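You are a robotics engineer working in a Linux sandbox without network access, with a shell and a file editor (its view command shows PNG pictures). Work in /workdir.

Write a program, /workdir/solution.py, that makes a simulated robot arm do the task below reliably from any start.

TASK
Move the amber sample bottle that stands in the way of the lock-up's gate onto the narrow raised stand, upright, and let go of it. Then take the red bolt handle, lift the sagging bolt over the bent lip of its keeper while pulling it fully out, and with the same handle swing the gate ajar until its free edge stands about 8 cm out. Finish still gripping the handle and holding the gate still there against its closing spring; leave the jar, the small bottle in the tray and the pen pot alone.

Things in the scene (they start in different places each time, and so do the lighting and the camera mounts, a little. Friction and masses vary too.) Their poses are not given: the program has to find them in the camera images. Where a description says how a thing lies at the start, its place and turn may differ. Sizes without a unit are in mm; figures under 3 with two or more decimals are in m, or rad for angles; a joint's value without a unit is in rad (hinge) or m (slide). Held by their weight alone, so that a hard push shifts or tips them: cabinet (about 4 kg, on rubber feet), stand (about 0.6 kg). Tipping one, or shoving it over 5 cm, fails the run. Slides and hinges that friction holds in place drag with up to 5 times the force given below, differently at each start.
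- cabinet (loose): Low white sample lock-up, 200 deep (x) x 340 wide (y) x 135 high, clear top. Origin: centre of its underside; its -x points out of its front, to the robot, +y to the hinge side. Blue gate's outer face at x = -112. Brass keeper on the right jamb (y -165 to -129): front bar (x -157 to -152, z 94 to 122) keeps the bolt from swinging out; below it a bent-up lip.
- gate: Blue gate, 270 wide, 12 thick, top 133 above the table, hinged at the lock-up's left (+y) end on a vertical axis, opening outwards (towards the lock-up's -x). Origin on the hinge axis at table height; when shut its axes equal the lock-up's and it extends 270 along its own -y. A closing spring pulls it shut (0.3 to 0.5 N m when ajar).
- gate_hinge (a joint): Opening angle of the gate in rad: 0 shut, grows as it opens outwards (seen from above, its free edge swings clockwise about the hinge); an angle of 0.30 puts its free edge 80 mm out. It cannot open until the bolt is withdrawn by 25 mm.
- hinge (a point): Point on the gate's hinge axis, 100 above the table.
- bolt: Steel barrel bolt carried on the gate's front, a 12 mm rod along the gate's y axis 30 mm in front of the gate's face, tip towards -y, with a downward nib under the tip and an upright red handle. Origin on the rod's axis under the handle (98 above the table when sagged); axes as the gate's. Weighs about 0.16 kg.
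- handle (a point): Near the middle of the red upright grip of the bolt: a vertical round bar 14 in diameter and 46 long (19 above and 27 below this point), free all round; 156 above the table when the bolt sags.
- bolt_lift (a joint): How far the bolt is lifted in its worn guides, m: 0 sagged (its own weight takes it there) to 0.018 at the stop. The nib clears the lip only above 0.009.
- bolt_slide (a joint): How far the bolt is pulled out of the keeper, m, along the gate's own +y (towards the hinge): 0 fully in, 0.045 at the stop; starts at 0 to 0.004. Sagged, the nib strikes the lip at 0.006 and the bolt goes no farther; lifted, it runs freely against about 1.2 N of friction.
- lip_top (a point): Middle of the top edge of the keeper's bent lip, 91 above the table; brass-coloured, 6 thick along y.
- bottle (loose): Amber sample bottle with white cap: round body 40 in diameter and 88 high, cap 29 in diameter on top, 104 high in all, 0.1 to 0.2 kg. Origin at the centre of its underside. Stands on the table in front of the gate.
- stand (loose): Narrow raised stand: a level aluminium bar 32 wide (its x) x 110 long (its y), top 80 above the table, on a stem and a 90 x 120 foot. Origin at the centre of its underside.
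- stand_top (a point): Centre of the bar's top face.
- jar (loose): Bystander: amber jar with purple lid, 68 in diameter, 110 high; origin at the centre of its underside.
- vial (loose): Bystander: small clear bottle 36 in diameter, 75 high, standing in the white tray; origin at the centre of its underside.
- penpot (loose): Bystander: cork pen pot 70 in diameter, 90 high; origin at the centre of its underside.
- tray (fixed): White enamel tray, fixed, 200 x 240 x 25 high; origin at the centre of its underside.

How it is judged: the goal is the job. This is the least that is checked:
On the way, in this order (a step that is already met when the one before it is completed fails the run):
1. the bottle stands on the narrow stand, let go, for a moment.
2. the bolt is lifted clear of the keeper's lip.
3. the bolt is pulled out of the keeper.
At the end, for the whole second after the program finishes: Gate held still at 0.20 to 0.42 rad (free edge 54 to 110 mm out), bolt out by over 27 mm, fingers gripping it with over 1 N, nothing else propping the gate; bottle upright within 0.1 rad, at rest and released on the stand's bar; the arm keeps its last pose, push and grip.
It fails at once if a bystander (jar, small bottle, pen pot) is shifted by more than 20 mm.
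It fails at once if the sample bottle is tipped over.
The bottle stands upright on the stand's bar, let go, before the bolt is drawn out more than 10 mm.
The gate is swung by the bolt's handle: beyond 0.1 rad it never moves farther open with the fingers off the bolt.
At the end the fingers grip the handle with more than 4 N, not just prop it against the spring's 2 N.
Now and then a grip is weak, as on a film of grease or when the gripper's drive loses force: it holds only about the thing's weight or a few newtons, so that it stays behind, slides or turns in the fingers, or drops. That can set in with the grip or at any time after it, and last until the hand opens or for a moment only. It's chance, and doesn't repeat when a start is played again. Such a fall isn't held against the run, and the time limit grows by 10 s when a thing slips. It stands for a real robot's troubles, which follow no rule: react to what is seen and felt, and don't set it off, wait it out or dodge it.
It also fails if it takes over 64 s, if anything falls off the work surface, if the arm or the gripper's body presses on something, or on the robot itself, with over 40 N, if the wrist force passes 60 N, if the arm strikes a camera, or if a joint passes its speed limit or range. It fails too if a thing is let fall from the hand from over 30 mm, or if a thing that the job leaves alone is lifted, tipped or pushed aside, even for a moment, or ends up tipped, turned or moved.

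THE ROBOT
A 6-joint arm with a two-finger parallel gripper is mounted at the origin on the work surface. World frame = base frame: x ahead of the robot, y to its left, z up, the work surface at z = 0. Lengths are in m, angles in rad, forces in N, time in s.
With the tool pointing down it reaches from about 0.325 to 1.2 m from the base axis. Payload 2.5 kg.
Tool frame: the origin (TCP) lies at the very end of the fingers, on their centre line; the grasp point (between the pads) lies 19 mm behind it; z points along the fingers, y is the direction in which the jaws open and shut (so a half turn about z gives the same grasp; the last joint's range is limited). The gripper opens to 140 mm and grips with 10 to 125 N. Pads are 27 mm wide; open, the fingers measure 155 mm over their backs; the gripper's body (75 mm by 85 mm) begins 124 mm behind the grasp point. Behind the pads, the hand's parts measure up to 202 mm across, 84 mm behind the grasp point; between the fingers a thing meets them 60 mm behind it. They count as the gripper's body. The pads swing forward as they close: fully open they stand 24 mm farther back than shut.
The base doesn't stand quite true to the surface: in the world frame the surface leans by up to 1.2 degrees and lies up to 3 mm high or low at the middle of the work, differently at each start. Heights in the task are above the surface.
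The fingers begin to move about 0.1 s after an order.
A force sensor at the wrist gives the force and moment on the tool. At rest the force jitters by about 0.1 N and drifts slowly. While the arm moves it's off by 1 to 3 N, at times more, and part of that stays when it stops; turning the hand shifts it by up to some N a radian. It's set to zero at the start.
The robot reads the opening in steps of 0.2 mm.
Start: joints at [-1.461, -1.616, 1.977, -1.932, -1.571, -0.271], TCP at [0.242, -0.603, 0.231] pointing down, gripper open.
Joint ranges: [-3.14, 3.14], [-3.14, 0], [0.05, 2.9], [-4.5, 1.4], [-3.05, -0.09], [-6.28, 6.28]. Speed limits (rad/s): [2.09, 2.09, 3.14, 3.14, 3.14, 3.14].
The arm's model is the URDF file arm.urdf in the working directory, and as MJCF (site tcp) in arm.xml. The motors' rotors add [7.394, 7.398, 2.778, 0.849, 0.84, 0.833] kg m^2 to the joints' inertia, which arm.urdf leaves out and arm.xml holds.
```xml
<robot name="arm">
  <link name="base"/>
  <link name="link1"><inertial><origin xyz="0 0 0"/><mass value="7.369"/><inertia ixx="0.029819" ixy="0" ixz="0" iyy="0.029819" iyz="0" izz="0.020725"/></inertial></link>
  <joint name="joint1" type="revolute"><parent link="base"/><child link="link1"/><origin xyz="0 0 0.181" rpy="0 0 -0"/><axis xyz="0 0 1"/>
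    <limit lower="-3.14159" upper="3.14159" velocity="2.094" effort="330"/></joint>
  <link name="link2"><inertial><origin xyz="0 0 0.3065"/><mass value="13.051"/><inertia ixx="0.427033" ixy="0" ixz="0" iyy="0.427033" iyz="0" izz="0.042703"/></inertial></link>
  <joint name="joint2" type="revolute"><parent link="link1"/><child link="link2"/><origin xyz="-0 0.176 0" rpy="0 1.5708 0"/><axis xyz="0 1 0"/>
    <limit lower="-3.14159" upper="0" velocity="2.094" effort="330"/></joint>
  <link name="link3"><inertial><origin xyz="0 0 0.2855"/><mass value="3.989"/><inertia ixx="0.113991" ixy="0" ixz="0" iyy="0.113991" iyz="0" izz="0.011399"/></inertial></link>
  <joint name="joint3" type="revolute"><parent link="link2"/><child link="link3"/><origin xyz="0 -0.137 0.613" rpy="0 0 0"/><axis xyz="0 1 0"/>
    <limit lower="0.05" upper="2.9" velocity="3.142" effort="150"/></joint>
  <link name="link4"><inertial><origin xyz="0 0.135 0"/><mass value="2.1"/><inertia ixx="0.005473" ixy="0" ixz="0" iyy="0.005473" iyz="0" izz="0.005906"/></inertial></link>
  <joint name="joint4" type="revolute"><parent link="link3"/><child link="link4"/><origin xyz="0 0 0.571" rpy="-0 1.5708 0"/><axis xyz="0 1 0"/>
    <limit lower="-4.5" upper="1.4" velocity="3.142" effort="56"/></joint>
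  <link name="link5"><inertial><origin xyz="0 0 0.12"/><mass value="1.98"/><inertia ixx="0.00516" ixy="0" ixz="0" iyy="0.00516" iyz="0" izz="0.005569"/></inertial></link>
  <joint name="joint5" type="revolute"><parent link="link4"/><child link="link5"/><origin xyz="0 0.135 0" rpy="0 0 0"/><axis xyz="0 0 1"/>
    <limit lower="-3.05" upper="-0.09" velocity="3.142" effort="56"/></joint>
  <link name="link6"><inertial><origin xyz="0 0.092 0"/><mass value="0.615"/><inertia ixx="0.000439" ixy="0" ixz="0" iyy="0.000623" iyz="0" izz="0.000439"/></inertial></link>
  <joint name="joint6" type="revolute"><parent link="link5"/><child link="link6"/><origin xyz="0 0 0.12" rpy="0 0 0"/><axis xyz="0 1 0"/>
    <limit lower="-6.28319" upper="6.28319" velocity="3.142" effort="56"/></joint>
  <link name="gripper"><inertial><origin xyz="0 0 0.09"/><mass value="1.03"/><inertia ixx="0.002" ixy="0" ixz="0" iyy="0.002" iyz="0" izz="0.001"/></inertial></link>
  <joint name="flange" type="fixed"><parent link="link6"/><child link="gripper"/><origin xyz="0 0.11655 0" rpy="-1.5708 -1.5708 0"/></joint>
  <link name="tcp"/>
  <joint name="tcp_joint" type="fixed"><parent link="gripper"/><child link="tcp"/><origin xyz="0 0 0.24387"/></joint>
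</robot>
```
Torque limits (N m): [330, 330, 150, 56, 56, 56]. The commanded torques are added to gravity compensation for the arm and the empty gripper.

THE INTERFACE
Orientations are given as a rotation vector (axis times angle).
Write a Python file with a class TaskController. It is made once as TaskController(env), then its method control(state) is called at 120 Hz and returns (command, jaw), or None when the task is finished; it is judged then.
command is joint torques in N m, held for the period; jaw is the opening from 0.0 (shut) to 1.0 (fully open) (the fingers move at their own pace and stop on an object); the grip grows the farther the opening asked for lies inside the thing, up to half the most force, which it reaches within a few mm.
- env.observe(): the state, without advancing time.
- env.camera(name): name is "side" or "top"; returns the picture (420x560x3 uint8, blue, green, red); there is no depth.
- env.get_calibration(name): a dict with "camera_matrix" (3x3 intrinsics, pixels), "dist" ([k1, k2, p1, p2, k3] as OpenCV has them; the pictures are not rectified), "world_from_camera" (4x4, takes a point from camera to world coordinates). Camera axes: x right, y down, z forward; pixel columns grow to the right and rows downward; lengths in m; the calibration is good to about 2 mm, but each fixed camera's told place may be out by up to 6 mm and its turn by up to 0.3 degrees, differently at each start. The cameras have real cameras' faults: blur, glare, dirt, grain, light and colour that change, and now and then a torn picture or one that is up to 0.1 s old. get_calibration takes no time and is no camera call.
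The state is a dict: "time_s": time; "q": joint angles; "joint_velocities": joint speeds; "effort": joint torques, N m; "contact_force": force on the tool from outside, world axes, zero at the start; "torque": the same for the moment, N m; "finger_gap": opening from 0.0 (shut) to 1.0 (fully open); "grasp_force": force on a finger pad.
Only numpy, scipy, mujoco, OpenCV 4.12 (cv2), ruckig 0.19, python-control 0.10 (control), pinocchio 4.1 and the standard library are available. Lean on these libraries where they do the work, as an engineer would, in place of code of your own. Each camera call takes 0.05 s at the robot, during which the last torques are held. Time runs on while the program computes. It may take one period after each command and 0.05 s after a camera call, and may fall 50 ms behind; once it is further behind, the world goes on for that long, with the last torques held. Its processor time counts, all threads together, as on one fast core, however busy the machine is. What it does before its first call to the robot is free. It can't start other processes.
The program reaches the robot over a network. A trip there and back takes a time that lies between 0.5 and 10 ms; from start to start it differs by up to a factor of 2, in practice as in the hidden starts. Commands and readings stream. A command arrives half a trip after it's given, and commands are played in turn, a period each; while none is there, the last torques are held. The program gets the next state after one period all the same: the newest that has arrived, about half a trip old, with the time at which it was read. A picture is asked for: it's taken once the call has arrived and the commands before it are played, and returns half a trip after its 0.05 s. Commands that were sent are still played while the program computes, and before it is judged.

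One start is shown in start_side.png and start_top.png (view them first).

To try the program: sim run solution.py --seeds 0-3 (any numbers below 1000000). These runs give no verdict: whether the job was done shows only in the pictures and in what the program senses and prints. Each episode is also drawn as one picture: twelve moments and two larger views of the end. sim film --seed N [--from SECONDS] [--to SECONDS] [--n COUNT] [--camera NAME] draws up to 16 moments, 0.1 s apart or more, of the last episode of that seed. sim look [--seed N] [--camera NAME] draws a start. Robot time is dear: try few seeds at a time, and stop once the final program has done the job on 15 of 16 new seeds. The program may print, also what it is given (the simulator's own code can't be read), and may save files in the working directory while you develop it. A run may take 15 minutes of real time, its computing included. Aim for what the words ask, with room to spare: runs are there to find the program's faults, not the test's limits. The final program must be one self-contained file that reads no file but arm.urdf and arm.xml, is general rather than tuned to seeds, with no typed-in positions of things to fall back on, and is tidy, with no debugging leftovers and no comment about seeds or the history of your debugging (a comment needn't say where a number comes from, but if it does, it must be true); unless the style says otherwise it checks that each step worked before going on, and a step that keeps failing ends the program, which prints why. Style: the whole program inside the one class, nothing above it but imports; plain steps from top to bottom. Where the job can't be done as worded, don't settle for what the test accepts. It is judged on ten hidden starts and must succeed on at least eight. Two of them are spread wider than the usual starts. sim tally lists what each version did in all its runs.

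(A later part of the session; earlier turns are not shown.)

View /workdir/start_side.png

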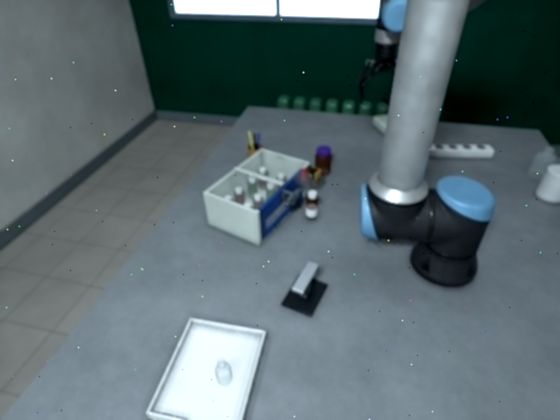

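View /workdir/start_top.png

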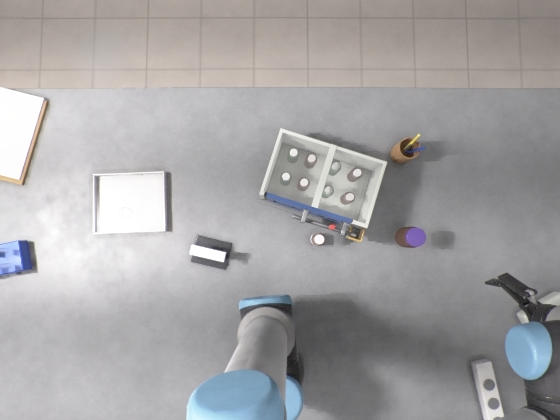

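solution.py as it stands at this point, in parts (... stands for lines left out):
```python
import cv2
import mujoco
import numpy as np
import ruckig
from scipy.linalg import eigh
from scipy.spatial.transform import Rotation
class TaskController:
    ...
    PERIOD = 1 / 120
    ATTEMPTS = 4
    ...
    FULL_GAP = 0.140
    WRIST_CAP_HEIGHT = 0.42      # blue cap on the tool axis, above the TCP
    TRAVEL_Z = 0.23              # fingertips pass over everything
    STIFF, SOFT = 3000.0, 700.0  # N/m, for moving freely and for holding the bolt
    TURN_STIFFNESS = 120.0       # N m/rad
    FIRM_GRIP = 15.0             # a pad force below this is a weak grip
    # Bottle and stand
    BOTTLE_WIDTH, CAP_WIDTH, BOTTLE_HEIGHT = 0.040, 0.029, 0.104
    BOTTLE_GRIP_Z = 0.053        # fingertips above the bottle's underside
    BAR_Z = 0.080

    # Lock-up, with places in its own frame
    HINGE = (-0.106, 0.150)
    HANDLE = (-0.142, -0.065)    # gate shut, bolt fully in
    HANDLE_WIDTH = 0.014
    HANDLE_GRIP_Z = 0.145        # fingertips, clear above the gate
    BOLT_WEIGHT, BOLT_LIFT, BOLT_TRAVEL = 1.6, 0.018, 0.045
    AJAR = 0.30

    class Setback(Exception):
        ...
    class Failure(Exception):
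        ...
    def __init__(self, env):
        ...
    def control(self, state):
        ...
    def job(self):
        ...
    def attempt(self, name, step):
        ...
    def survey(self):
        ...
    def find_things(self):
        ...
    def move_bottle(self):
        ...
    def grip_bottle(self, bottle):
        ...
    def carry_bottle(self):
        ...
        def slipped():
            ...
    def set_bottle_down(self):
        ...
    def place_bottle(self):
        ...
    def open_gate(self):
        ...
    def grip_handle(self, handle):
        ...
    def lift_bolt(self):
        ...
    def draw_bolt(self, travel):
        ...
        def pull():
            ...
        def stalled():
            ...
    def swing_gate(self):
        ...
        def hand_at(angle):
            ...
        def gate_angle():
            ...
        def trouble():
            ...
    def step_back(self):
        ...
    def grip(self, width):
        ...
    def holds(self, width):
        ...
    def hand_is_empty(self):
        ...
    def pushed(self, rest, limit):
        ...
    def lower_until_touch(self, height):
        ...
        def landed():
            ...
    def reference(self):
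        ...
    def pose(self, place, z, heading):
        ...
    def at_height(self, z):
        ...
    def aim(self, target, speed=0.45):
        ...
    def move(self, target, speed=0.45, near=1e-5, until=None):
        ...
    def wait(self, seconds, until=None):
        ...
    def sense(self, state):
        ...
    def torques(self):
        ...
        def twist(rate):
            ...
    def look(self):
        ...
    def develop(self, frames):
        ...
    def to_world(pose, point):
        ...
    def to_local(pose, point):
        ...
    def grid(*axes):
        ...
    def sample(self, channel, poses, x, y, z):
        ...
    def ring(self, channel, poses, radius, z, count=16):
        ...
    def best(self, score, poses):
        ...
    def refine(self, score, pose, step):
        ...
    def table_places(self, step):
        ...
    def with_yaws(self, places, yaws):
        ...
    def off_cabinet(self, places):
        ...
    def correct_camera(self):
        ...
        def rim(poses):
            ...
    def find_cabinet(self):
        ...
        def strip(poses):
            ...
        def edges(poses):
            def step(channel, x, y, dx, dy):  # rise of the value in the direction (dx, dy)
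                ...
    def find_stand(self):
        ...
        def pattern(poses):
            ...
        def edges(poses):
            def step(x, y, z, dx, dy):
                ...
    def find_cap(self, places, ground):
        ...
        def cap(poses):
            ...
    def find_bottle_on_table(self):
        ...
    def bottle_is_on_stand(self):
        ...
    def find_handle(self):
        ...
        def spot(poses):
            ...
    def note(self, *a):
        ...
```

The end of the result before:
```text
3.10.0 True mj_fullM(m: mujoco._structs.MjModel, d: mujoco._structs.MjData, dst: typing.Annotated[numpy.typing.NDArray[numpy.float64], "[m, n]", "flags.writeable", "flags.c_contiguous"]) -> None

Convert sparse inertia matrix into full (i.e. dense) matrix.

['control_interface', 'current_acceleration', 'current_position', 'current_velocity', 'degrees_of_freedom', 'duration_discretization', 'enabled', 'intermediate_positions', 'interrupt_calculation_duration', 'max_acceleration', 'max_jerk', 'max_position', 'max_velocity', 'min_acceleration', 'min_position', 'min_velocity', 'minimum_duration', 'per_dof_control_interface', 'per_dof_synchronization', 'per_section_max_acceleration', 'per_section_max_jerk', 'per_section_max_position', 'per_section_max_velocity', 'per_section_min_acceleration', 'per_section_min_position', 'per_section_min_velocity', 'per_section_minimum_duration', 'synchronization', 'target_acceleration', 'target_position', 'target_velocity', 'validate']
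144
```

```bash
cd /workdir; python dev/vis.py 0 60
```

View /tmp/a.png

View /tmp/b.png

```text
seed cab(3) contrast val | stand(3) contrast val | bottle(2) c | handle(2) c | falsecap t
min [ 0.     0.603 -0.192 -0.666  0.411 28.393  0.292  0.171 -0.587  0.112  5.621 -0.204 -0.071  0.168 -0.149 -0.074  0.267 -0.     0.078]
med [29.5    0.671 -0.039 -0.096  0.678 49.883  0.406  0.344  0.     0.68  22.488 -0.193 -0.03   0.537 -0.141 -0.068  0.449  0.062  0.088]
max [59.     0.771  0.147  0.616  0.748 64.571  0.556  0.474  0.554  0.927 29.975 -0.186  0.01   0.76  -0.138 -0.063  0.515  0.154  0.095]
sd [17.318  0.038  0.081  0.329  0.052 11.14   0.057  0.065  0.321  0.145  3.859  0.005  0.026  0.117  0.002  0.002  0.045  0.04   0.003]
argmin [ 0  1 22 10 39 56 19 56  0 11 11 35 49 11 33 43 11 14  3]
argmax [59 46 19 35 33  2 32 59 31 34 34 18 21 12  2 37 49 56 44]
```

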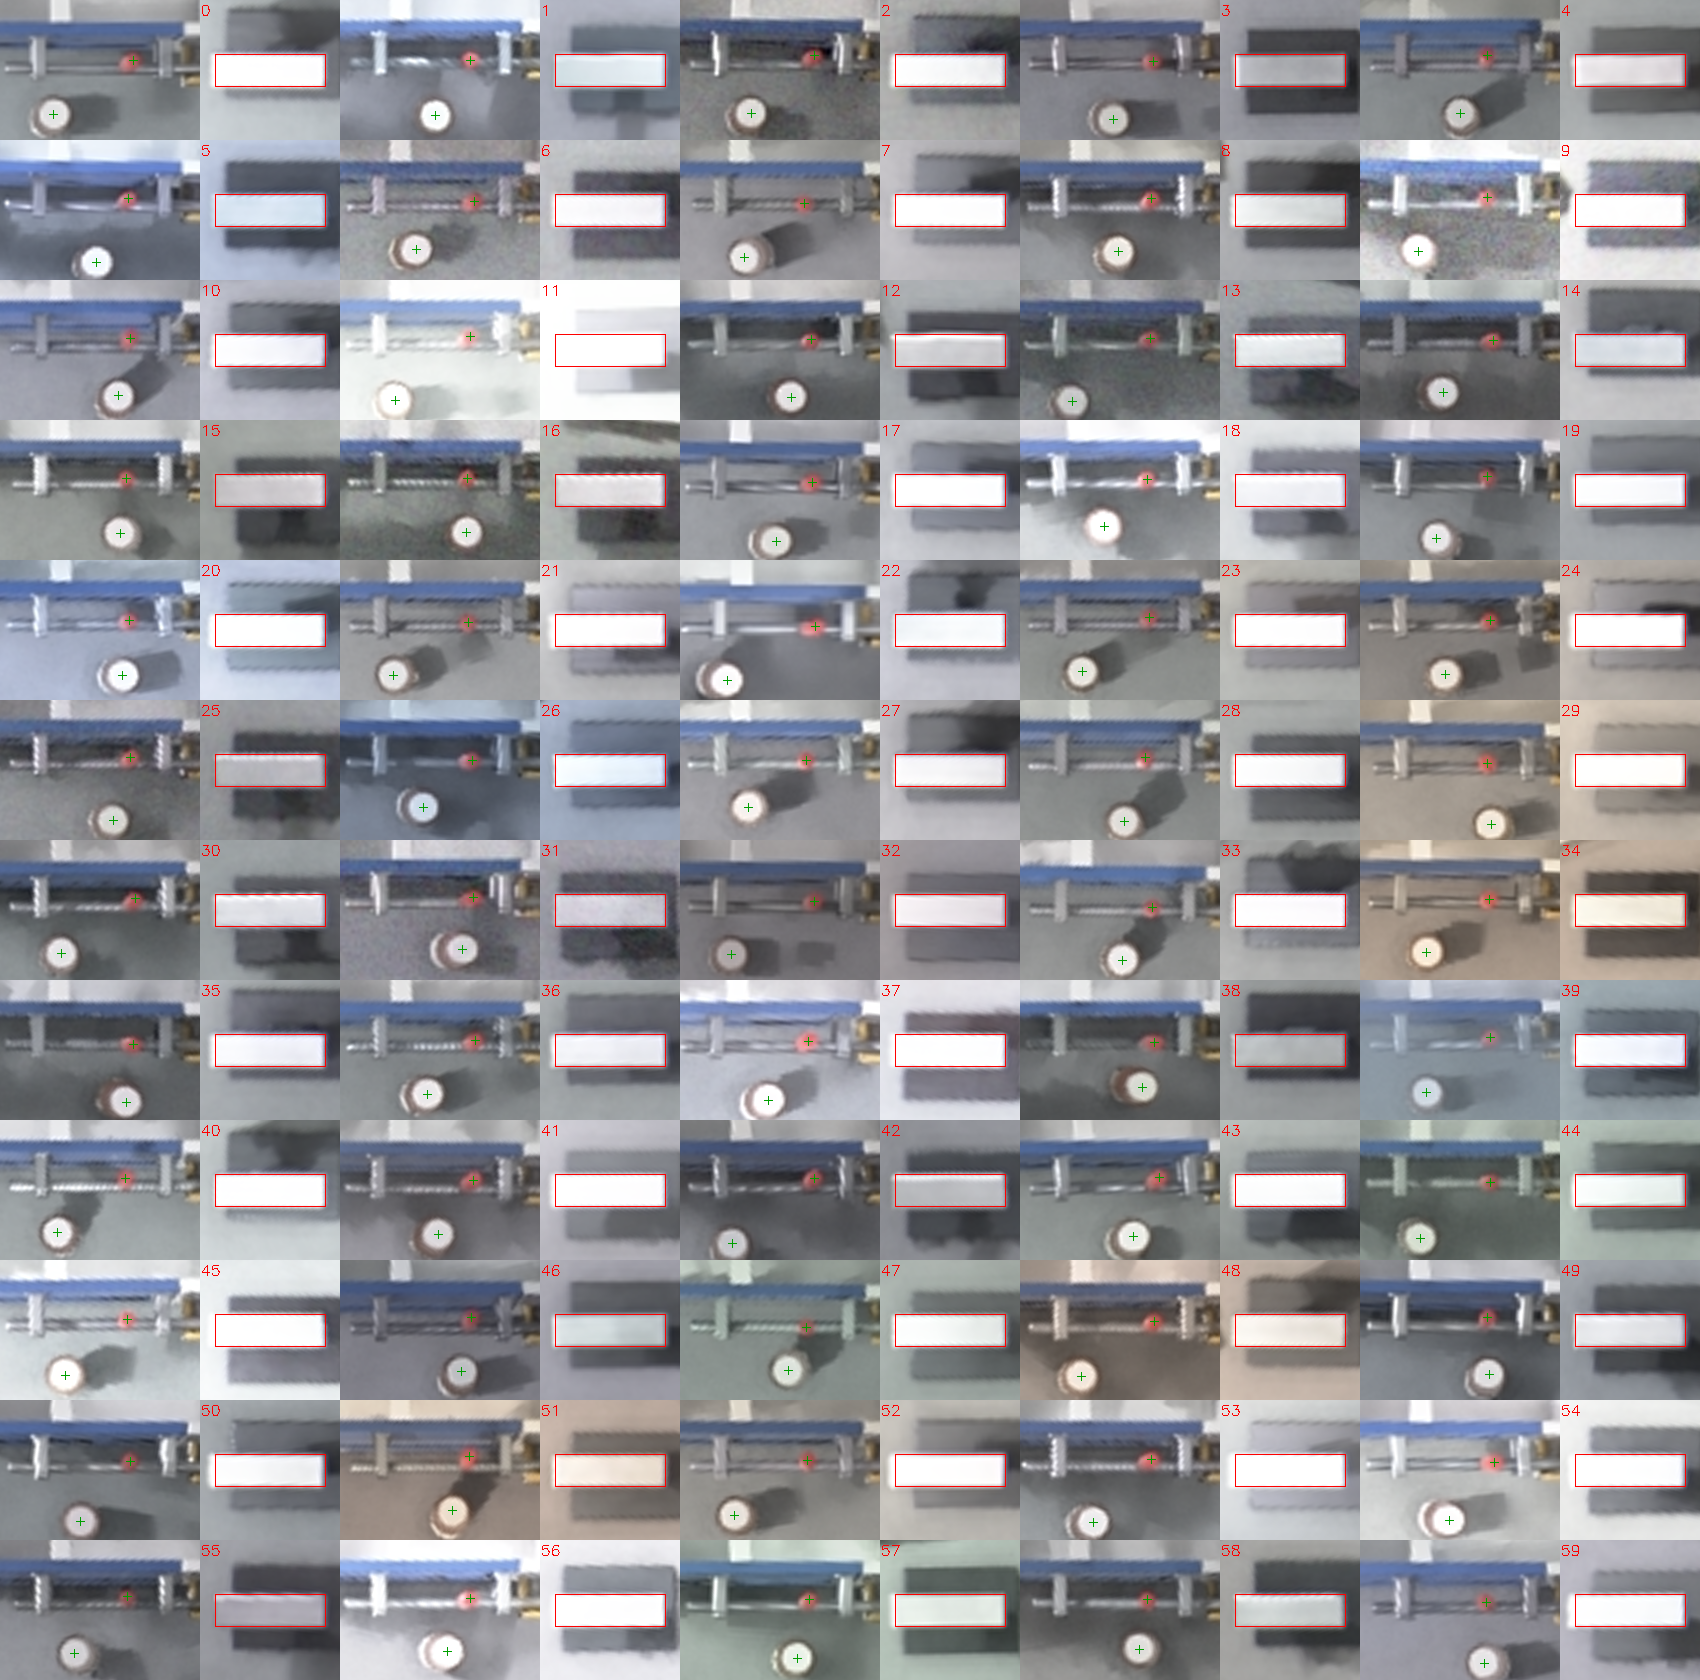

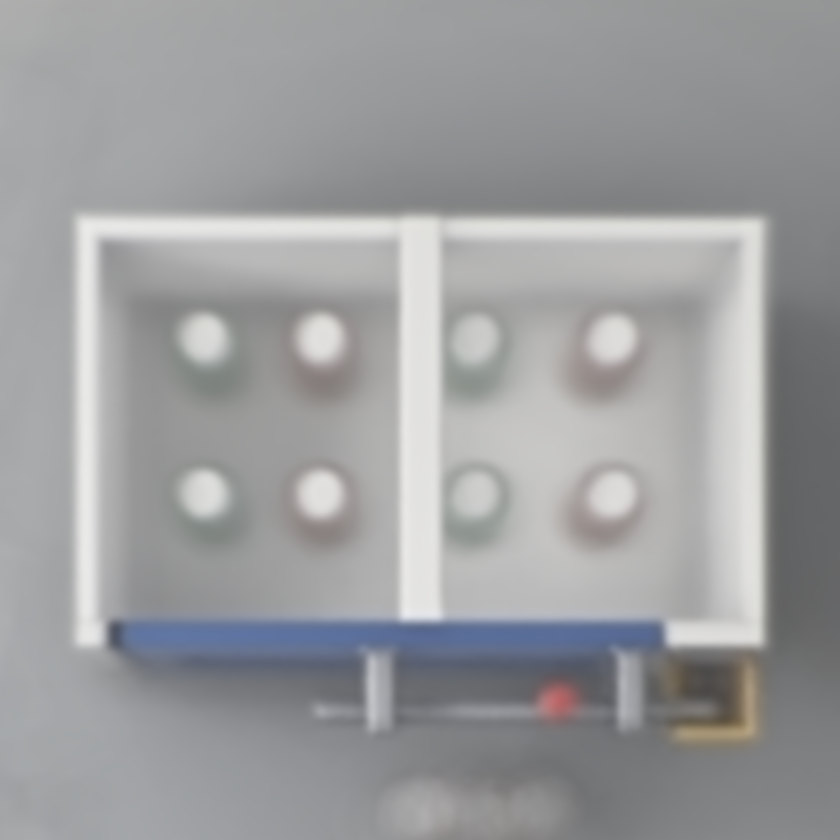

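```bash
cd /workdir; sed -i 's/HANDLE = (-0.142, -0.065) /HANDLE = (-0.142, -0.070) /' solution.py
cat > dev/wrap.txt <<'E'


import pickle, time as _time
_Base = TaskController
class TaskController(_Base):
    def __init__(s, env):
        s.log=[]; s.shots=[]; s.notes=[]
        super().__init__(env)
    def note(s,k,*a):
        s.notes.append((s.time,k,a))
        if k in ('cap','handle','on stand'): print('%.1f'%s.time,k,*[np.round(x,4) for x in a])
    def develop(s,frames):
        s.shots.append(dict(t=s.time,im=np.sort(frames,axis=0)[len(frames)//2],cam=s.camera.copy(),tcp=s.tcp.copy(),axes=s.axes.copy()))
        return super().develop(frames)
    def control(s,st):
        r=super().control(st)
        g=s.steps; names=[]
        while g is not None and getattr(g,'gi_code',None): names.append(g.gi_code.co_name); g=g.gi_yieldfrom
        s.log.append((s.time,'/'.join(names[3:] or names),s.reference,s.tcp,np.array(st['contact_force']),s.gap,s.pad_force,s.opening,np.array(st['q']),np.array(st['torque'])))
        if r is None:
            pickle.dump(dict(log=s.log,shots=s.shots,notes=s.notes,cal=s.env.get_calibration('top'),cabinet=getattr(s,'cabinet',None),stand=getattr(s,'stand',None)),open('dev/data/run_%d.pkl'%int(_time.time()*1000),'wb'))
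        return r
E
cat > dev/go.sh <<'E'
cd /workdir; cat solution.py dev/wrap.txt $2 > dev/logged.py; sim run dev/logged.py --seeds $1
E
cat > dev/show.py <<'E'
import pickle,glob,sys,numpy as np
np.set_printoptions(precision=1,suppress=True,linewidth=220,floatmode='fixed',sign=' ')
d=pickle.load(open(sorted(glob.glob('dev/data/run*'))[int(sys.argv[1])],'rb'))
t0,t1,k=float(sys.argv[2]),float(sys.argv[3]),int(sys.argv[4])
c=d['cabinet'];R=np.array([[np.cos(c[2]),np.sin(c[2]),0],[-np.sin(c[2]),np.cos(c[2]),0],[0,0,1]])
for r in d['log'][::k]:
    if t0<=r[0]<=t1: print('%5.2f %-36s'%r[:2],R@(r[3]-[c[0],c[1],0])*1000,R@(r[2][:3]-r[3])*1000,R@r[4],'%.1f %.0f'%(r[5]*1000,r[6]))
E
sh dev/go.sh 0; python dev/show.py -1 0 70 18
```

```text
seed 0: ran (34.93 s, 0.14 s of it while the program computed)
  peaks (forces smoothed over 0.04 s; joint_speed as a share of its limit): {'wrist_N': 13.37, 'joint_speed': 0.64}
  printed:
    3.4 cap [0.0007 0.0023] 0.0454 0.4481
    6.8 s, moving the bottle: poor grip (40 mm, 4 N).
    10.5 on stand [-0.0121 -0.0386]
    23.1 on stand [0.0022 0.0003]
    23.1 handle [-0.1404 -0.0676] 0.4658
    Done: the bottle is on the stand and the gate is held ajar.
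seed 0 drawn, picture: /workdir/pics/film_5_0.png
1 run
 0.00 find_things/look/wait                [-440.6 -502.7  230.3] [ 0.0  0.0  0.0] [ 0.0  0.0  0.0] 140.1 0
 0.42 find_things/move                     [-440.5 -502.6  230.4] [ 0.0  0.2 -0.0] [-0.4 -1.1 -0.0] 140.1 0
 0.57 find_things/move                     [-435.6 -486.9  230.4] [ 0.5  1.8 -0.0] [-0.8 -1.6 -1.3] 140.1 0
 0.72 find_things/move                     [-420.5 -438.2  230.2] [ 1.1  3.9  0.1] [-1.5 -2.2 -0.2] 140.1 0
 0.87 find_things/move                     [-399.6 -371.2  230.0] [ 1.4  4.7  0.2] [-0.5 -0.7 -0.7] 140.1 0
 1.02 find_things/move                     [-378.6 -303.6  230.0] [ 1.5  5.1  0.3] [ 1.0  0.3 -0.2] 140.1 0
 1.17 find_things/move                     [-357.6 -235.8  229.9] [ 1.7  5.5  0.2] [ 0.4 -0.2 -0.8] 140.1 0
 1.32 find_things/move                     [-336.7 -168.0  229.9] [ 1.9  5.7  0.2] [-1.4 -0.1 -0.4] 140.1 0
 1.47 find_things/move                     [-315.9 -100.1  229.9] [ 2.2  5.9  0.2] [ 0.0 -0.1 -0.3] 140.1 0
 1.62 find_things/move                     [-295.1  -32.3  230.0] [ 2.6  6.2  0.1] [-0.4  0.9  0.8] 140.1 0
 1.77 find_things/move                     [-275.6   31.6  230.0] [ 2.8  5.8  0.0] [ 0.3  3.9 -0.7] 140.1 0
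 1.92 find_things/move                     [-264.5   68.1  230.0] [ 2.5  4.1  0.0] [ 1.2  2.4  0.3] 140.1 0
 2.07 find_things/look/wait                [-262.5   74.8  230.0] [ 2.2  2.7 -0.0] [-0.1  0.0 -0.4] 140.1 0
 2.22 find_things/look/wait                [-262.2   75.4  230.1] [ 1.9  2.1 -0.1] [-0.5  0.1 -0.2] 140.1 0
 2.37 find_things/look/wait                [-261.9   76.0  230.1] [ 1.6  1.5 -0.1] [-0.4  0.1 -0.3] 140.1 0
 2.52 find_things/look/wait                [-261.5   76.4  230.1] [ 1.2  1.1 -0.1] [-0.2 -0.0 -0.2] 140.1 0
 2.67 find_things/look/wait                [-261.2   76.8  230.0] [ 0.9  0.7 -0.0] [-0.1  0.1 -0.3] 140.1 0
 2.82 find_things/look/wait                [-260.9   77.1  230.0] [ 0.6  0.5 -0.0] [-0.0  0.0 -0.3] 140.1 0
 2.97 find_things/look/wait                [-260.7   77.2  230.0] [ 0.4  0.3 -0.0] [ 0.0  0.0 -0.0] 140.1 0
 3.12 find_things/look/wait                [-260.5   77.3  230.0] [ 0.2  0.2 -0.0] [ 0.2  0.0 -0.3] 140.1 0
 3.62 grip_bottle/move                     [-259.5   76.9  230.0] [-0.0 -0.2 -0.0] [-0.8  0.3 -1.1] 137.6 0
 3.77 grip_bottle/move                     [-253.5   70.8  230.0] [ 0.4 -0.7  0.0] [-1.1  0.2 -0.0] 100.9 0
 3.92 grip_bottle/move                     [-241.7   58.7  230.1] [ 0.7 -1.1 -0.1] [-2.5  0.5 -0.5] 80.1 0
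 4.08 grip_bottle/move                     [-228.8   45.5  230.1] [ 0.9 -1.3 -0.1] [-3.0 -0.6  0.5] 79.9 0
 4.22 grip_bottle/move                     [-215.8   32.1  230.1] [ 1.0 -1.4 -0.1] [-4.5 -1.7  0.2] 79.9 0
 4.38 grip_bottle/move                     [-202.9   18.8  230.1] [ 1.1 -1.4 -0.1] [-6.5 -0.9 -0.0] 79.9 0
 4.53 grip_bottle/move                     [-192.5    8.0  230.1] [ 0.9 -1.1 -0.1] [-5.8 -2.4 -0.4] 79.9 0
 4.67 grip_bottle/move                     [-188.5    3.9  230.0] [ 0.5 -0.7 -0.0] [-6.7 -3.4 -0.3] 79.9 0
 4.83 grip_bottle/move                     [-188.2    3.5  228.6] [ 0.2 -0.4 -0.3] [-6.8 -2.8  0.7] 79.9 0
 4.97 grip_bottle/move                     [-188.1    3.4  213.7] [ 0.2 -0.3 -1.4] [-6.7 -3.5  1.2] 79.9 0
 5.12 grip_bottle/move                     [-188.2    3.3  185.4] [ 0.3 -0.2 -2.1] [-8.0 -3.1 -0.6] 79.9 0
 5.28 grip_bottle/move                     [-188.3    3.3  155.5] [ 0.3 -0.2 -2.2] [-6.8 -3.6 -0.2] 79.9 0
 5.42 grip_bottle/move                     [-188.2    3.2  125.6] [ 0.3 -0.1 -2.3] [-7.1 -2.8 -0.3] 79.9 0
 5.58 grip_bottle/move                     [-188.3    3.2   95.7] [ 0.4 -0.1 -2.4] [-7.2 -2.9  0.6] 79.9 0
 5.72 grip_bottle/move                     [-188.4    3.2   67.9] [ 0.5 -0.1 -2.1] [-6.1 -3.5 -0.6] 79.9 0
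 5.88 grip_bottle/move                     [-188.4    3.2   54.6] [ 0.5 -0.0 -1.0] [-6.6 -3.1 -0.9] 79.9 0
 6.03 grip_bottle/grip                     [-188.2    3.1   53.3] [ 0.3  0.0 -0.3] [-6.7 -2.9  0.1] 79.9 0
 6.17 grip_bottle/grip                     [-188.1    3.1   53.1] [ 0.1  0.0 -0.1] [-6.8 -2.9 -0.2] 56.1 0
 6.33 grip_bottle/grip                     [-188.0    3.1   53.0] [ 0.1  0.1 -0.0] [-6.7 -3.0 -0.0] 47.5 0
 6.47 grip_bottle/grip                     [-188.0    3.2   53.0] [ 0.1 -0.0  0.0] [-6.7 -2.5  0.5] 40.0 1
 6.62 grip_bottle/grip/wait                [-187.9    3.1   53.5] [ 0.0 -0.0 -0.5] [-6.6 -3.0  0.4] 37.6 61
 6.78 grip_bottle/grip/wait                [-188.1    3.2   53.3] [ 0.2 -0.1 -0.3] [-7.0 -3.0 -0.6] 39.5 8
 6.92 wait                                 [-188.0    3.1   53.2] [ 0.0 -0.0 -0.2] [-7.1 -2.7  0.3] 39.9 3
 7.08 wait                                 [-187.9    3.1   53.1] [ 0.0  0.0 -0.1] [-7.0 -2.8  0.0] 47.7 0
 7.22 move                                 [-187.9    3.1   53.1] [ 0.0  0.0 -0.0] [-6.9 -2.7 -0.4] 79.7 0
 7.38 move                                 [-188.0    3.1   60.9] [ 0.0 -0.0  0.9] [-6.4 -2.8 -1.6] 79.9 0
 7.53 move                                 [-187.8    3.1   88.7] [-0.2  0.1  2.3] [-6.6 -2.5 -0.8] 79.9 0
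 7.67 move                                 [-187.5    3.0  125.5] [-0.4  0.2  2.9] [-7.8 -2.9 -0.6] 79.9 0
 7.83 move                                 [-187.4    3.0  163.0] [-0.5  0.2  3.0] [-6.5 -2.2 -0.6] 79.9 0
 7.97 move                                 [-187.4    3.0  200.1] [-0.5  0.1  2.7] [-7.3 -3.1  0.7] 79.9 0
 8.12 move                                 [-187.7    2.8  224.3] [-0.6 -0.0  1.3] [-6.2 -1.8  2.6] 79.9 0
 8.28 move                                 [-203.0  -13.0  227.7] [-1.8 -1.9  0.2] [-4.9 -0.5  0.3] 79.9 0
 8.43 move                                 [-236.4  -62.0  228.2] [-2.4 -4.1  0.1] [-7.0 -2.0  0.6] 79.9 0
 8.57 move                                 [-270.1 -129.2  228.7] [-2.9 -5.1 -0.1] [-6.5 -3.2 -1.3] 79.9 0
 8.72 move                                 [-303.7 -197.0  229.0] [-3.4 -5.6 -0.1] [-5.5 -2.6  0.9] 79.9 0
 8.88 move                                 [-337.5 -264.4  229.4] [-3.7 -5.6 -0.1] [-7.1 -4.5 -1.2] 79.9 0
 9.03 move                                 [-370.8 -312.1  229.8] [-3.6 -3.9 -0.1] [-8.6 -5.7  0.9] 79.9 0
 9.18 move                                 [-384.4 -326.9  229.9] [-2.0 -1.7  0.0] [-7.4 -3.6 -0.0] 79.9 0
 9.32 look/wait                            [-385.0 -327.7  229.9] [-1.5 -1.0  0.1] [-6.6 -2.7  0.1] 79.9 0
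 9.47 look/wait                            [-385.4 -328.2  229.9] [-1.0 -0.5  0.1] [-6.7 -3.1  0.0] 79.9 0
 9.62 look/wait                            [-385.8 -328.4  230.0] [-0.7 -0.2 -0.0] [-6.5 -2.9 -0.0] 79.9 0
 9.78 look/wait                            [-386.1 -328.6  230.0] [-0.4 -0.0  0.0] [-6.8 -3.2  0.1] 79.9 0
 9.93 look/wait                            [-386.3 -328.6  230.0] [-0.2 -0.0  0.0] [-6.6 -3.1  0.0] 79.9 0
10.07 look/wait                            [-386.4 -328.7  230.0] [-0.1  0.0 -0.0] [-6.9 -3.2  0.2] 79.9 0
10.22 look/wait                            [-386.4 -328.6  230.0] [-0.1 -0.0  0.0] [-6.8 -3.0  0.2] 79.9 0
10.64 grip_bottle/move                     [-384.6 -325.3  230.0] [ 0.5  0.7  0.0] [-7.8 -6.6  0.1] 79.9 0
10.79 grip_bottle/move                     [-366.5 -294.9  230.0] [ 1.8  2.7  0.0] [-10.0  -7.1   0.5] 79.9 0
10.94 grip_bottle/move                     [-330.1 -233.9  229.9] [ 2.9  4.4  0.1] [-6.2 -3.8 -0.6] 79.9 0
11.09 grip_bottle/move                     [-289.6 -165.9  229.9] [ 3.4  4.9  0.1] [-6.4 -4.7 -0.4] 79.9 0
11.24 grip_bottle/move                     [-249.1  -97.7  230.0] [ 4.0  5.5  0.0] [-7.1 -2.3  0.0] 79.9 0
11.39 grip_bottle/move                     [-212.4  -36.0  230.0] [ 4.0  4.9 -0.0] [-5.5 -1.1 -0.3] 79.9 0
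11.54 grip_bottle/move                     [-193.5   -4.2  230.1] [ 3.0  3.1 -0.1] [-5.3 -1.2 -0.7] 79.9 0
11.69 grip_bottle/move                     [-190.9    0.0  229.9] [ 2.2  1.9 -0.2] [-7.0 -3.4  0.8] 79.9 0
11.84 grip_bottle/move                     [-190.4    0.6  220.7] [ 1.8  1.3 -1.1] [-7.1 -3.5  1.4] 79.9 0
11.99 grip_bottle/move                     [-190.1    1.2  195.3] [ 1.5  0.8 -2.0] [-6.7 -2.9 -0.1] 79.9 0
12.14 grip_bottle/move                     [-189.8    1.6  165.6] [ 1.2  0.4 -2.2] [-6.3 -3.1 -0.5] 79.9 0
12.29 grip_bottle/move                     [-189.5    1.8  135.6] [ 0.9  0.2 -2.3] [-6.7 -2.6 -0.3] 79.9 0
12.44 grip_bottle/move                     [-189.3    1.9  105.7] [ 0.7  0.1 -2.3] [-7.5 -2.5  0.7] 79.9 0
12.59 grip_bottle/move                     [-189.3    2.0   76.2] [ 0.6 -0.0 -2.3] [-7.0 -2.4 -0.8] 79.9 0
12.74 grip_bottle/move                     [-189.2    2.1   57.1] [ 0.6 -0.1 -1.4] [-6.9 -3.1 -0.8] 79.9 0
12.89 grip_bottle/grip                     [-189.0    2.0   53.5] [ 0.4 -0.0 -0.5] [-6.7 -3.0  0.1] 79.9 0
13.04 grip_bottle/grip                     [-188.8    1.9   53.1] [ 0.2  0.1 -0.1] [-6.6 -3.1  0.1] 65.5 0
13.19 grip_bottle/grip                     [-188.7    1.9   53.0] [ 0.1  0.1 -0.0] [-6.6 -2.9  0.1] 50.2 0
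13.34 grip_bottle/grip                     [-188.7    2.0   53.0] [ 0.1  0.0  0.0] [-6.7 -3.1  0.2] 42.5 0
13.49 grip_bottle/grip/wait                [-188.5    1.9   53.5] [-0.1  0.1 -0.5] [-6.8 -3.0  0.6] 37.6 61
13.64 grip_bottle/grip/wait                [-188.7    2.0   53.5] [ 0.0 -0.0 -0.5] [-7.1 -3.0  1.8] 37.6 61
13.79 carry_bottle/move                    [-188.7    2.0   53.5] [ 0.1 -0.1 -0.3] [-7.0 -3.0 -2.1] 37.6 61
13.94 carry_bottle/move                    [-188.9    2.1   62.7] [ 0.2 -0.1  1.1] [-7.8 -3.1 -2.6] 37.6 61
14.09 carry_bottle/move                    [-188.5    1.9   80.5] [-0.2  0.1  1.6] [-7.0 -3.2  0.4] 37.6 61
14.24 carry_bottle/move                    [-194.7    9.6   85.1] [-0.8  1.0  0.9] [-6.9 -4.8 -1.9] 37.6 61
14.39 carry_bottle/move                    [-205.3   37.3   85.2] [-0.8  2.2  0.8] [-6.5 -4.1 -1.6] 37.6 61
14.54 carry_bottle/move                    [-216.1   74.1   85.1] [-0.9  2.6  0.9] [-6.7 -3.2 -1.8] 37.6 61
14.69 carry_bottle/move                    [-227.0  110.9   85.1] [-0.9  3.0  0.9] [-6.7 -3.2 -1.7] 37.6 61
14.84 carry_bottle/move                    [-237.9  147.9   85.2] [-0.8  3.3  0.8] [-7.5 -2.5 -2.5] 37.6 61
14.99 carry_bottle/move                    [-248.9  184.9   85.2] [-0.7  3.5  0.8] [-7.5 -3.2 -1.5] 37.6 61
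15.14 carry_bottle/move                    [-259.9  221.9   85.3] [-0.6  3.7  0.7] [-7.8 -2.7 -1.6] 37.6 61
15.29 carry_bottle/move                    [-270.8  258.9   85.4] [-0.5  3.9  0.6] [-6.8 -2.5 -1.9] 37.6 61
15.44 carry_bottle/move                    [-281.8  295.9   85.5] [-0.5  4.1  0.5] [-6.5 -3.1 -1.3] 37.6 61
15.59 carry_bottle/move                    [-292.6  332.5   85.6] [-0.5  4.1  0.4] [-6.3 -2.6 -1.4] 37.6 61
15.74 carry_bottle/move                    [-303.2  356.9   85.7] [-0.4  3.1  0.3] [-6.3 -1.3 -1.2] 37.6 61
15.89 carry_bottle/move                    [-307.7  362.0   91.7] [ 0.2  2.1  1.2] [-6.5 -3.1 -3.7] 37.6 61
16.04 carry_bottle/move                    [-307.4  362.6  116.1] [-0.1  1.5  2.2] [-6.6 -4.6 -1.4] 37.6 61
16.19 carry_bottle/move                    [-307.1  363.2  145.6] [-0.3  0.9  2.6] [-7.1 -5.3 -2.2] 37.6 61
16.34 carry_bottle/move                    [-307.0  363.8  170.4] [-0.5  0.3  2.0] [-7.3 -6.4  0.1] 37.6 61
16.49 carry_bottle/move                    [-311.0  369.2  177.2] [-0.7  0.8  0.8] [-7.7 -7.7 -1.4] 37.6 61
16.64 carry_bottle/move                    [-318.4  392.3  177.4] [-0.6  1.8  0.6] [-7.7 -6.4 -1.3] 37.6 61
16.79 carry_bottle/move                    [-325.8  420.9  177.5] [-0.5  2.0  0.5] [-7.6 -7.6 -1.6] 37.6 61
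16.94 carry_bottle/move                    [-333.2  449.2  177.6] [-0.5  2.2  0.4] [-7.2 -8.6 -2.1] 37.6 61
17.09 carry_bottle/move                    [-340.2  466.2  177.6] [-0.4  1.3  0.4] [-7.6 -8.0 -1.1] 37.6 61
17.24 place_bottle/lower_until_touch/move  [-342.1  465.1  175.9] [-0.1  0.4  0.2] [-7.2 -9.1 -1.0] 37.6 61
17.39 place_bottle/lower_until_touch/move  [-341.9  456.3  170.2] [ 0.0  0.1  0.1] [-7.1 -9.8 -1.7] 37.6 61
17.54 place_bottle/lower_until_touch/move  [-341.7  450.6  164.1] [ 0.1  0.2  0.1] [-7.2 -9.7 -2.1] 37.6 61
17.69 place_bottle/lower_until_touch/move  [-341.7  452.7  158.1] [ 0.0  0.4  0.1] [-7.7 -9.7 -1.6] 37.6 61
17.84 place_bottle/lower_until_touch/move  [-341.8  459.8  152.1] [ 0.1  0.6  0.1] [-7.1 -9.1 -1.4] 37.6 61
17.99 place_bottle/lower_until_touch/move  [-341.9  466.6  146.3] [ 0.1  0.5  0.1] [-7.4 -8.6 -2.0] 37.6 61
18.14 place_bottle/lower_until_touch/move  [-341.9  468.6  144.0] [ 0.1  0.2  0.3] [-7.3 -9.3 -1.3] 37.6 61
18.29 place_bottle/lower_until_touch/move  [-341.9  468.6  141.7] [ 0.0  0.2  0.3] [-6.9 -9.5 -1.5] 37.6 61
18.44 place_bottle/lower_until_touch/move  [-341.9  468.6  138.8] [ 0.0  0.2  0.3] [ -9.1 -10.5   5.5] 37.6 62
18.59 place_bottle/lower_until_touch/move  [-341.8  468.6  138.8] [-0.1  0.1 -1.3] [-6.9 -9.1  1.1] 37.6 62
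18.74 place_bottle/lower_until_touch/move  [-342.2  468.5  138.9] [ 0.4  0.3 -0.3] [-7.2 -9.4 -1.2] 37.6 62
18.89 step_back/wait                       [-341.9  468.7  138.9] [ 0.0  0.1 -0.1] [-7.2 -9.5  0.0] 37.6 62
19.04 step_back/wait                       [-341.9  468.7  138.8] [ 0.1  0.1 -0.1] [-7.2 -9.5 -0.0] 51.4 0
19.19 step_back/move                       [-341.8  468.7  138.9] [ 0.0  0.0  0.0] [-7.3 -9.3 -0.5] 79.9 0
19.34 step_back/move                       [-341.9  468.7  148.7] [ 0.0  0.0  1.1] [-7.4 -9.8 -2.8] 79.9 0
19.49 step_back/move                       [-341.7  468.8  178.5] [-0.1 -0.1  2.4] [-7.0 -9.6 -0.7] 79.9 0
19.64 step_back/move                       [-341.5  469.0  212.4] [-0.3 -0.2  2.2] [-7.3 -8.8  1.3] 79.9 0
19.79 step_back/move                       [-343.3  466.2  227.0] [-0.4 -0.7  0.6] [-7.6 -6.9  0.8] 79.9 0
19.94 step_back/move                       [-347.5  438.1  227.8] [-0.2 -2.7  0.1] [-7.8 -7.5 -0.2] 79.9 0
20.09 step_back/move                       [-350.7  379.4  228.0] [-0.1 -4.6  0.1] [ -6.3 -10.3  -0.6] 79.9 0
20.24 step_back/move                       [-353.6  312.8  228.1] [-0.2 -5.7  0.2] [-8.1 -9.7 -0.3] 79.9 0
20.39 step_back/move                       [-356.3  246.3  228.3] [-0.4 -6.8  0.2] [-7.1 -8.5  0.5] 79.9 0
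20.54 step_back/move                       [-359.0  179.8  228.5] [-0.7 -7.8  0.1] [-7.3 -9.0  0.6] 79.9 0
20.69 step_back/move                       [-361.5  113.0  228.7] [-1.1 -8.7  0.1] [-6.1 -9.0 -1.0] 79.9 0
20.84 step_back/move                       [-363.9   46.0  228.9] [-1.7 -9.3  0.1] [-7.5 -9.0  0.5] 79.9 0
20.99 step_back/move                       [-366.3  -21.4  229.0] [-2.3 -9.5  0.0] [ -7.5 -10.4   0.4] 79.9 0
21.14 step_back/move                       [-368.8  -89.1  229.2] [-2.7 -9.3  0.0] [-7.0 -7.9  0.5] 79.9 0
21.29 step_back/move                       [-371.5 -157.3  229.5] [-3.0 -8.8 -0.1] [-7.3 -8.1  0.1] 79.9 0
21.44 step_back/move                       [-374.7 -225.6  229.7] [-2.8 -8.1 -0.2] [-8.0 -9.5  1.0] 79.9 0
21.59 step_back/move                       [-378.3 -288.2  230.0] [-2.3 -6.4 -0.2] [ -7.5 -11.0  -0.1] 79.9 0
21.74 step_back/move                       [-382.7 -321.6  230.0] [-1.8 -3.7 -0.1] [ -6.9 -11.2   0.2] 79.9 0
21.89 step_back/look/wait                  [-385.4 -326.9  229.9] [-1.1 -1.7  0.1] [-7.2 -9.6  0.1] 79.9 0
22.04 step_back/look/wait                  [-385.8 -327.7  229.9] [-0.7 -1.0  0.1] [-7.3 -9.2  0.3] 79.9 0
22.19 step_back/look/wait                  [-386.1 -328.2  229.9] [-0.4 -0.5  0.1] [-7.1 -9.2 -0.0] 79.9 0
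22.34 step_back/look/wait                  [-386.3 -328.4  230.0] [-0.2 -0.2  0.0] [-7.1 -9.1 -0.1] 79.9 0
22.49 step_back/look/wait                  [-386.4 -328.6  230.0] [-0.1 -0.1  0.0] [-7.1 -9.0 -0.2] 79.9 0
22.64 step_back/look/wait                  [-386.4 -328.7  230.0] [-0.0  0.0 -0.0] [-7.2 -9.2  0.0] 79.9 0
22.79 step_back/look                       [-386.4 -328.6  230.0] [-0.0 -0.0 -0.0] [-7.1 -9.1 -0.1] 79.9 0
23.21 grip_handle/move                     [-379.7 -321.4  230.1] [ 1.1  1.1 -0.1] [ -9.9 -11.4   0.2] 72.1 0
23.36 grip_handle/move                     [-343.7 -283.2  230.0] [ 3.2  3.3 -0.0] [ -9.0 -11.8  -0.1] 42.2 0
23.51 grip_handle/move                     [-282.3 -217.7  230.0] [ 4.6  4.5  0.0] [-6.9 -8.5 -0.6] 42.0 0
23.66 grip_handle/move                     [-217.8 -149.1  230.1] [ 5.3  5.0 -0.1] [ -6.5 -11.1  -1.3] 42.0 0
23.81 grip_handle/move                     [-165.3  -93.3  230.1] [ 4.5  4.0 -0.1] [-1.3 -9.2 -0.5] 42.0 0
23.96 grip_handle/move                     [-143.8  -70.4  230.2] [ 2.7  2.1 -0.2] [ -2.5 -10.6  -0.3] 42.0 0
24.11 grip_handle/move                     [-142.3  -68.9  229.5] [ 1.9  1.3 -0.2] [ -4.6 -11.9   0.4] 42.0 0
24.26 grip_handle/move                     [-141.9  -68.4  221.5] [ 1.4  0.8 -0.8] [ -4.0 -12.1   0.6] 42.0 0
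24.41 grip_handle/move                     [-141.5  -68.0  206.9] [ 1.0  0.4 -1.0] [ -4.9 -12.1   0.1] 42.0 0
24.56 grip_handle/move                     [-141.1  -67.8  191.9] [ 0.7  0.2 -1.1] [ -4.7 -12.0   0.8] 42.0 0
24.71 grip_handle/move                     [-140.9  -67.6  176.9] [ 0.4  0.0 -1.1] [ -5.3 -12.4  -0.1] 42.0 0
24.86 grip_handle/move                     [-140.7  -67.6  161.9] [ 0.3  0.0 -1.1] [ -4.3 -12.0  -0.0] 42.0 0
25.01 grip_handle/move                     [-140.7  -67.6  148.9] [ 0.2 -0.0 -0.8] [ -4.9 -12.8  -0.7] 42.0 0
25.16 grip_handle/grip                     [-140.5  -67.5  145.2] [ 0.1 -0.1 -0.2] [ -4.7 -12.2  -0.1] 42.0 0
25.31 grip_handle/grip                     [-140.5  -67.7  145.0] [ 0.0  0.1  0.0] [ -4.7 -12.1   0.0] 34.0 0
25.46 grip_handle/grip                     [-140.5  -67.7  144.9] [ 0.1  0.1  0.1] [ -8.5 -12.7   2.7] 22.6 2
25.61 grip_handle/grip                     [-143.4  -67.9  145.1] [ 3.0  0.3 -0.1] [-11.8 -13.0   1.0] 15.1 4
25.76 grip_handle/grip/wait                [-144.7  -67.8  145.4] [ 4.3  0.2 -0.4] [ -8.5 -12.6  -1.0] 10.7 61
25.91 grip_handle/grip/wait                [-144.7  -67.8  145.4] [ 4.3  0.2 -0.4] [ -8.4 -12.4   0.8] 10.7 61
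26.06 grip_handle/move                     [-145.0  -67.7  145.4] [ 4.3  0.1 -0.4] [ -6.2 -12.4  -0.5] 10.7 61
26.21 grip_handle/move                     [-146.1  -67.6  145.6] [ 2.4 -0.2 -0.3] [ -3.1 -12.1  -1.4] 10.7 61
26.36 lift_bolt/move                       [-145.8  -67.6  145.4] [ 1.0 -0.2  0.1] [ -3.1 -12.6  -1.2] 10.7 61
26.51 lift_bolt/move                       [-145.5  -67.7  147.1] [ 0.8 -0.1  1.0] [ -4.0 -12.2  -1.9] 10.7 61
26.66 lift_bolt/move                       [-145.3  -67.7  150.5] [ 0.6 -0.0  2.1] [ -5.0 -11.7  -1.9] 10.7 61
26.81 lift_bolt/move                       [-145.2  -67.8  154.3] [ 0.5  0.0  2.8] [ -5.6 -12.4  -2.2] 10.7 61
26.96 lift_bolt/move                       [-145.2  -67.9  158.4] [ 0.5  0.1  3.2] [ -5.7 -12.2  -1.8] 10.7 61
27.11 lift_bolt/move                       [-145.2  -67.9  162.7] [ 0.5  0.1  3.3] [ -4.9 -12.0  -2.2] 10.7 61
27.26 lift_bolt/move                       [-146.1  -67.7  163.5] [ 1.3 -0.1  6.6] [ -3.1 -11.6  -5.7] 10.7 62
27.41 lift_bolt/wait                       [-145.0  -67.9  163.4] [ 0.2  0.1  7.2] [ -6.2 -11.4  -2.1] 10.7 62
27.56 lift_bolt/wait                       [-145.3  -67.9  163.5] [ 0.5  0.1  7.1] [ -5.0 -12.2  -5.0] 10.7 62
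27.71 lift_bolt/move                       [-145.1  -67.9  163.3] [ 0.3  0.1  6.6] [ -6.3 -11.2  -1.1] 10.7 62
27.86 lift_bolt/move                       [-145.1  -67.9  163.0] [ 0.4  0.1  5.0] [ -5.8 -12.1  -2.0] 10.7 62
28.01 draw_bolt/move                       [-145.5  -67.7  163.5] [ 0.8  1.1  4.4] [ -4.7 -17.6  -5.2] 10.7 62
28.16 draw_bolt/move                       [-145.4  -65.6  163.5] [ 0.6  4.0  4.4] [ -5.3 -17.3  -2.7] 10.7 62
28.31 draw_bolt/move                       [-145.4  -61.8  163.6] [ 0.7  5.4  4.4] [ -5.4 -17.3  -3.0] 10.7 62
28.46 draw_bolt/move                       [-145.4  -57.5  163.6] [ 0.7  6.4  4.3] [ -5.4 -17.5  -3.1] 10.7 62
28.61 draw_bolt/move                       [-145.4  -53.1  163.6] [ 0.6  7.2  4.3] [ -4.9 -17.5  -3.3] 10.7 62
28.76 draw_bolt/move                       [-145.5  -48.3  163.7] [ 0.7  7.7  4.2] [ -5.2 -17.2  -2.7] 10.7 62
28.91 draw_bolt/move                       [-145.5  -43.5  163.7] [ 0.7  8.0  4.2] [ -5.2 -17.3  -2.7] 10.7 62
29.06 draw_bolt/move                       [-145.5  -40.9  163.8] [ 0.7  8.0  4.2] [ -5.2 -17.1  -2.7] 10.7 62
29.21 draw_bolt/move                       [-145.5  -39.8  163.8] [ 0.7  7.9  4.2] [ -5.2 -17.8  -3.0] 10.7 62
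29.36 draw_bolt/move                       [-145.5  -37.5  163.8] [ 0.7  7.9  4.1] [ -5.2 -17.5  -2.8] 10.7 62
29.51 draw_bolt/move                       [-145.5  -35.2  163.8] [ 0.7  7.8  4.1] [ -5.4 -17.1  -3.0] 10.7 62
29.66 draw_bolt/move                       [-145.5  -32.9  163.8] [ 0.7  7.8  4.1] [ -5.1 -17.4  -3.1] 10.7 62
29.81 draw_bolt/move                       [-145.5  -30.6  163.9] [ 0.7  7.7  4.1] [ -5.3 -16.8  -2.6] 10.7 62
29.96 draw_bolt/move                       [-145.5  -28.3  163.9] [ 0.7  7.7  4.0] [ -5.1 -17.0  -2.8] 10.7 62
30.11 draw_bolt/move                       [-145.6  -26.1  163.9] [ 0.8  7.7  4.0] [ -5.3 -17.5  -2.7] 10.7 62
30.26 draw_bolt/move                       [-145.7  -25.3  163.9] [ 0.9  9.2  4.0] [ -5.2 -21.0  -2.5] 10.7 62
30.41 draw_bolt/move                       [-145.6  -25.4  163.9] [  0.8  11.2   4.0] [ -5.1 -20.9  -2.3] 10.7 62
30.56 draw_bolt/move                       [-145.4  -25.6  163.7] [ 0.6  8.6  4.3] [ -5.4 -11.5  -1.3] 10.7 62
30.71 draw_bolt/move                       [-145.3  -25.5  163.6] [ 0.6  3.1  4.3] [ -5.4 -10.2  -1.9] 10.7 62
30.86 swing_gate/move                      [-145.6  -25.4  163.9] [ 0.7  2.6  3.9] [ -4.3 -14.0  -1.1] 10.7 62
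31.01 swing_gate/move                      [-148.3  -24.9  162.3] [-0.8  3.2  2.8] [ -3.3 -14.1  -1.5] 10.7 62
31.16 swing_gate/move                      [-153.7  -23.7  159.7] [-1.3  3.0  2.2] [ -3.7 -14.0  -1.3] 10.7 62
31.31 swing_gate/move                      [-157.5  -22.6  157.9] [-1.4  3.5  2.0] [ -3.7 -14.8  -2.0] 10.7 62
31.46 swing_gate/move                      [-162.7  -21.2  157.9] [-1.9  3.7  2.0] [ -4.5 -14.1  -1.0] 10.7 62
31.61 swing_gate/move                      [-167.6  -19.5  157.8] [-2.2  3.8  2.1] [ -5.0 -15.4  -1.2] 10.7 62
31.76 swing_gate/move                      [-172.7  -17.7  157.7] [-2.3  4.3  2.2] [ -4.8 -13.8  -1.1] 10.7 62
31.91 swing_gate/move                      [-178.3  -15.5  157.6] [-2.4  4.3  2.3] [ -5.4 -14.5  -1.6] 10.7 62
32.06 swing_gate/move                      [-182.8  -13.6  157.6] [-2.2  5.1  2.4] [ -5.1 -14.1  -1.0] 10.7 62
32.21 swing_gate/move                      [-188.5  -11.0  157.5] [-2.4  5.0  2.4] [ -5.3 -14.0  -1.5] 10.7 62
32.36 swing_gate/wait                      [-192.2   -9.1  157.5] [-1.9  5.2  2.5] [ -6.1 -13.6  -1.4] 10.7 62
32.51 swing_gate/wait                      [-192.5   -9.0  157.4] [-1.6  5.1  2.5] [ -5.7 -14.0  -1.8] 10.7 62
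32.66 swing_gate/move                      [-192.7   -8.9  157.4] [-1.5  5.0  2.5] [ -5.6 -14.2  -1.8] 10.7 62
32.81 swing_gate/move                      [-194.2   -8.1  157.4] [-1.4  5.0  2.5] [ -5.7 -14.5  -1.3] 10.7 62
32.96 swing_gate/move                      [-196.4   -6.9  157.4] [-1.2  5.0  2.5] [ -6.0 -14.1  -1.6] 10.7 62
33.11 swing_gate/wait                      [-196.5   -6.8  157.5] [-1.1  4.9  2.5] [ -5.8 -14.2  -1.5] 10.7 62
33.26 swing_gate/wait                      [-196.6   -6.8  157.5] [-1.0  4.9  2.5] [ -5.7 -14.1  -1.6] 10.7 62
33.41 swing_gate/wait                      [-196.7   -6.7  157.5] [-0.9  4.9  2.5] [ -5.7 -14.2  -1.5] 10.7 62
33.56 swing_gate/wait                      [-196.7   -6.7  157.5] [-0.9  4.8  2.5] [ -5.7 -14.2  -1.5] 10.7 62
```

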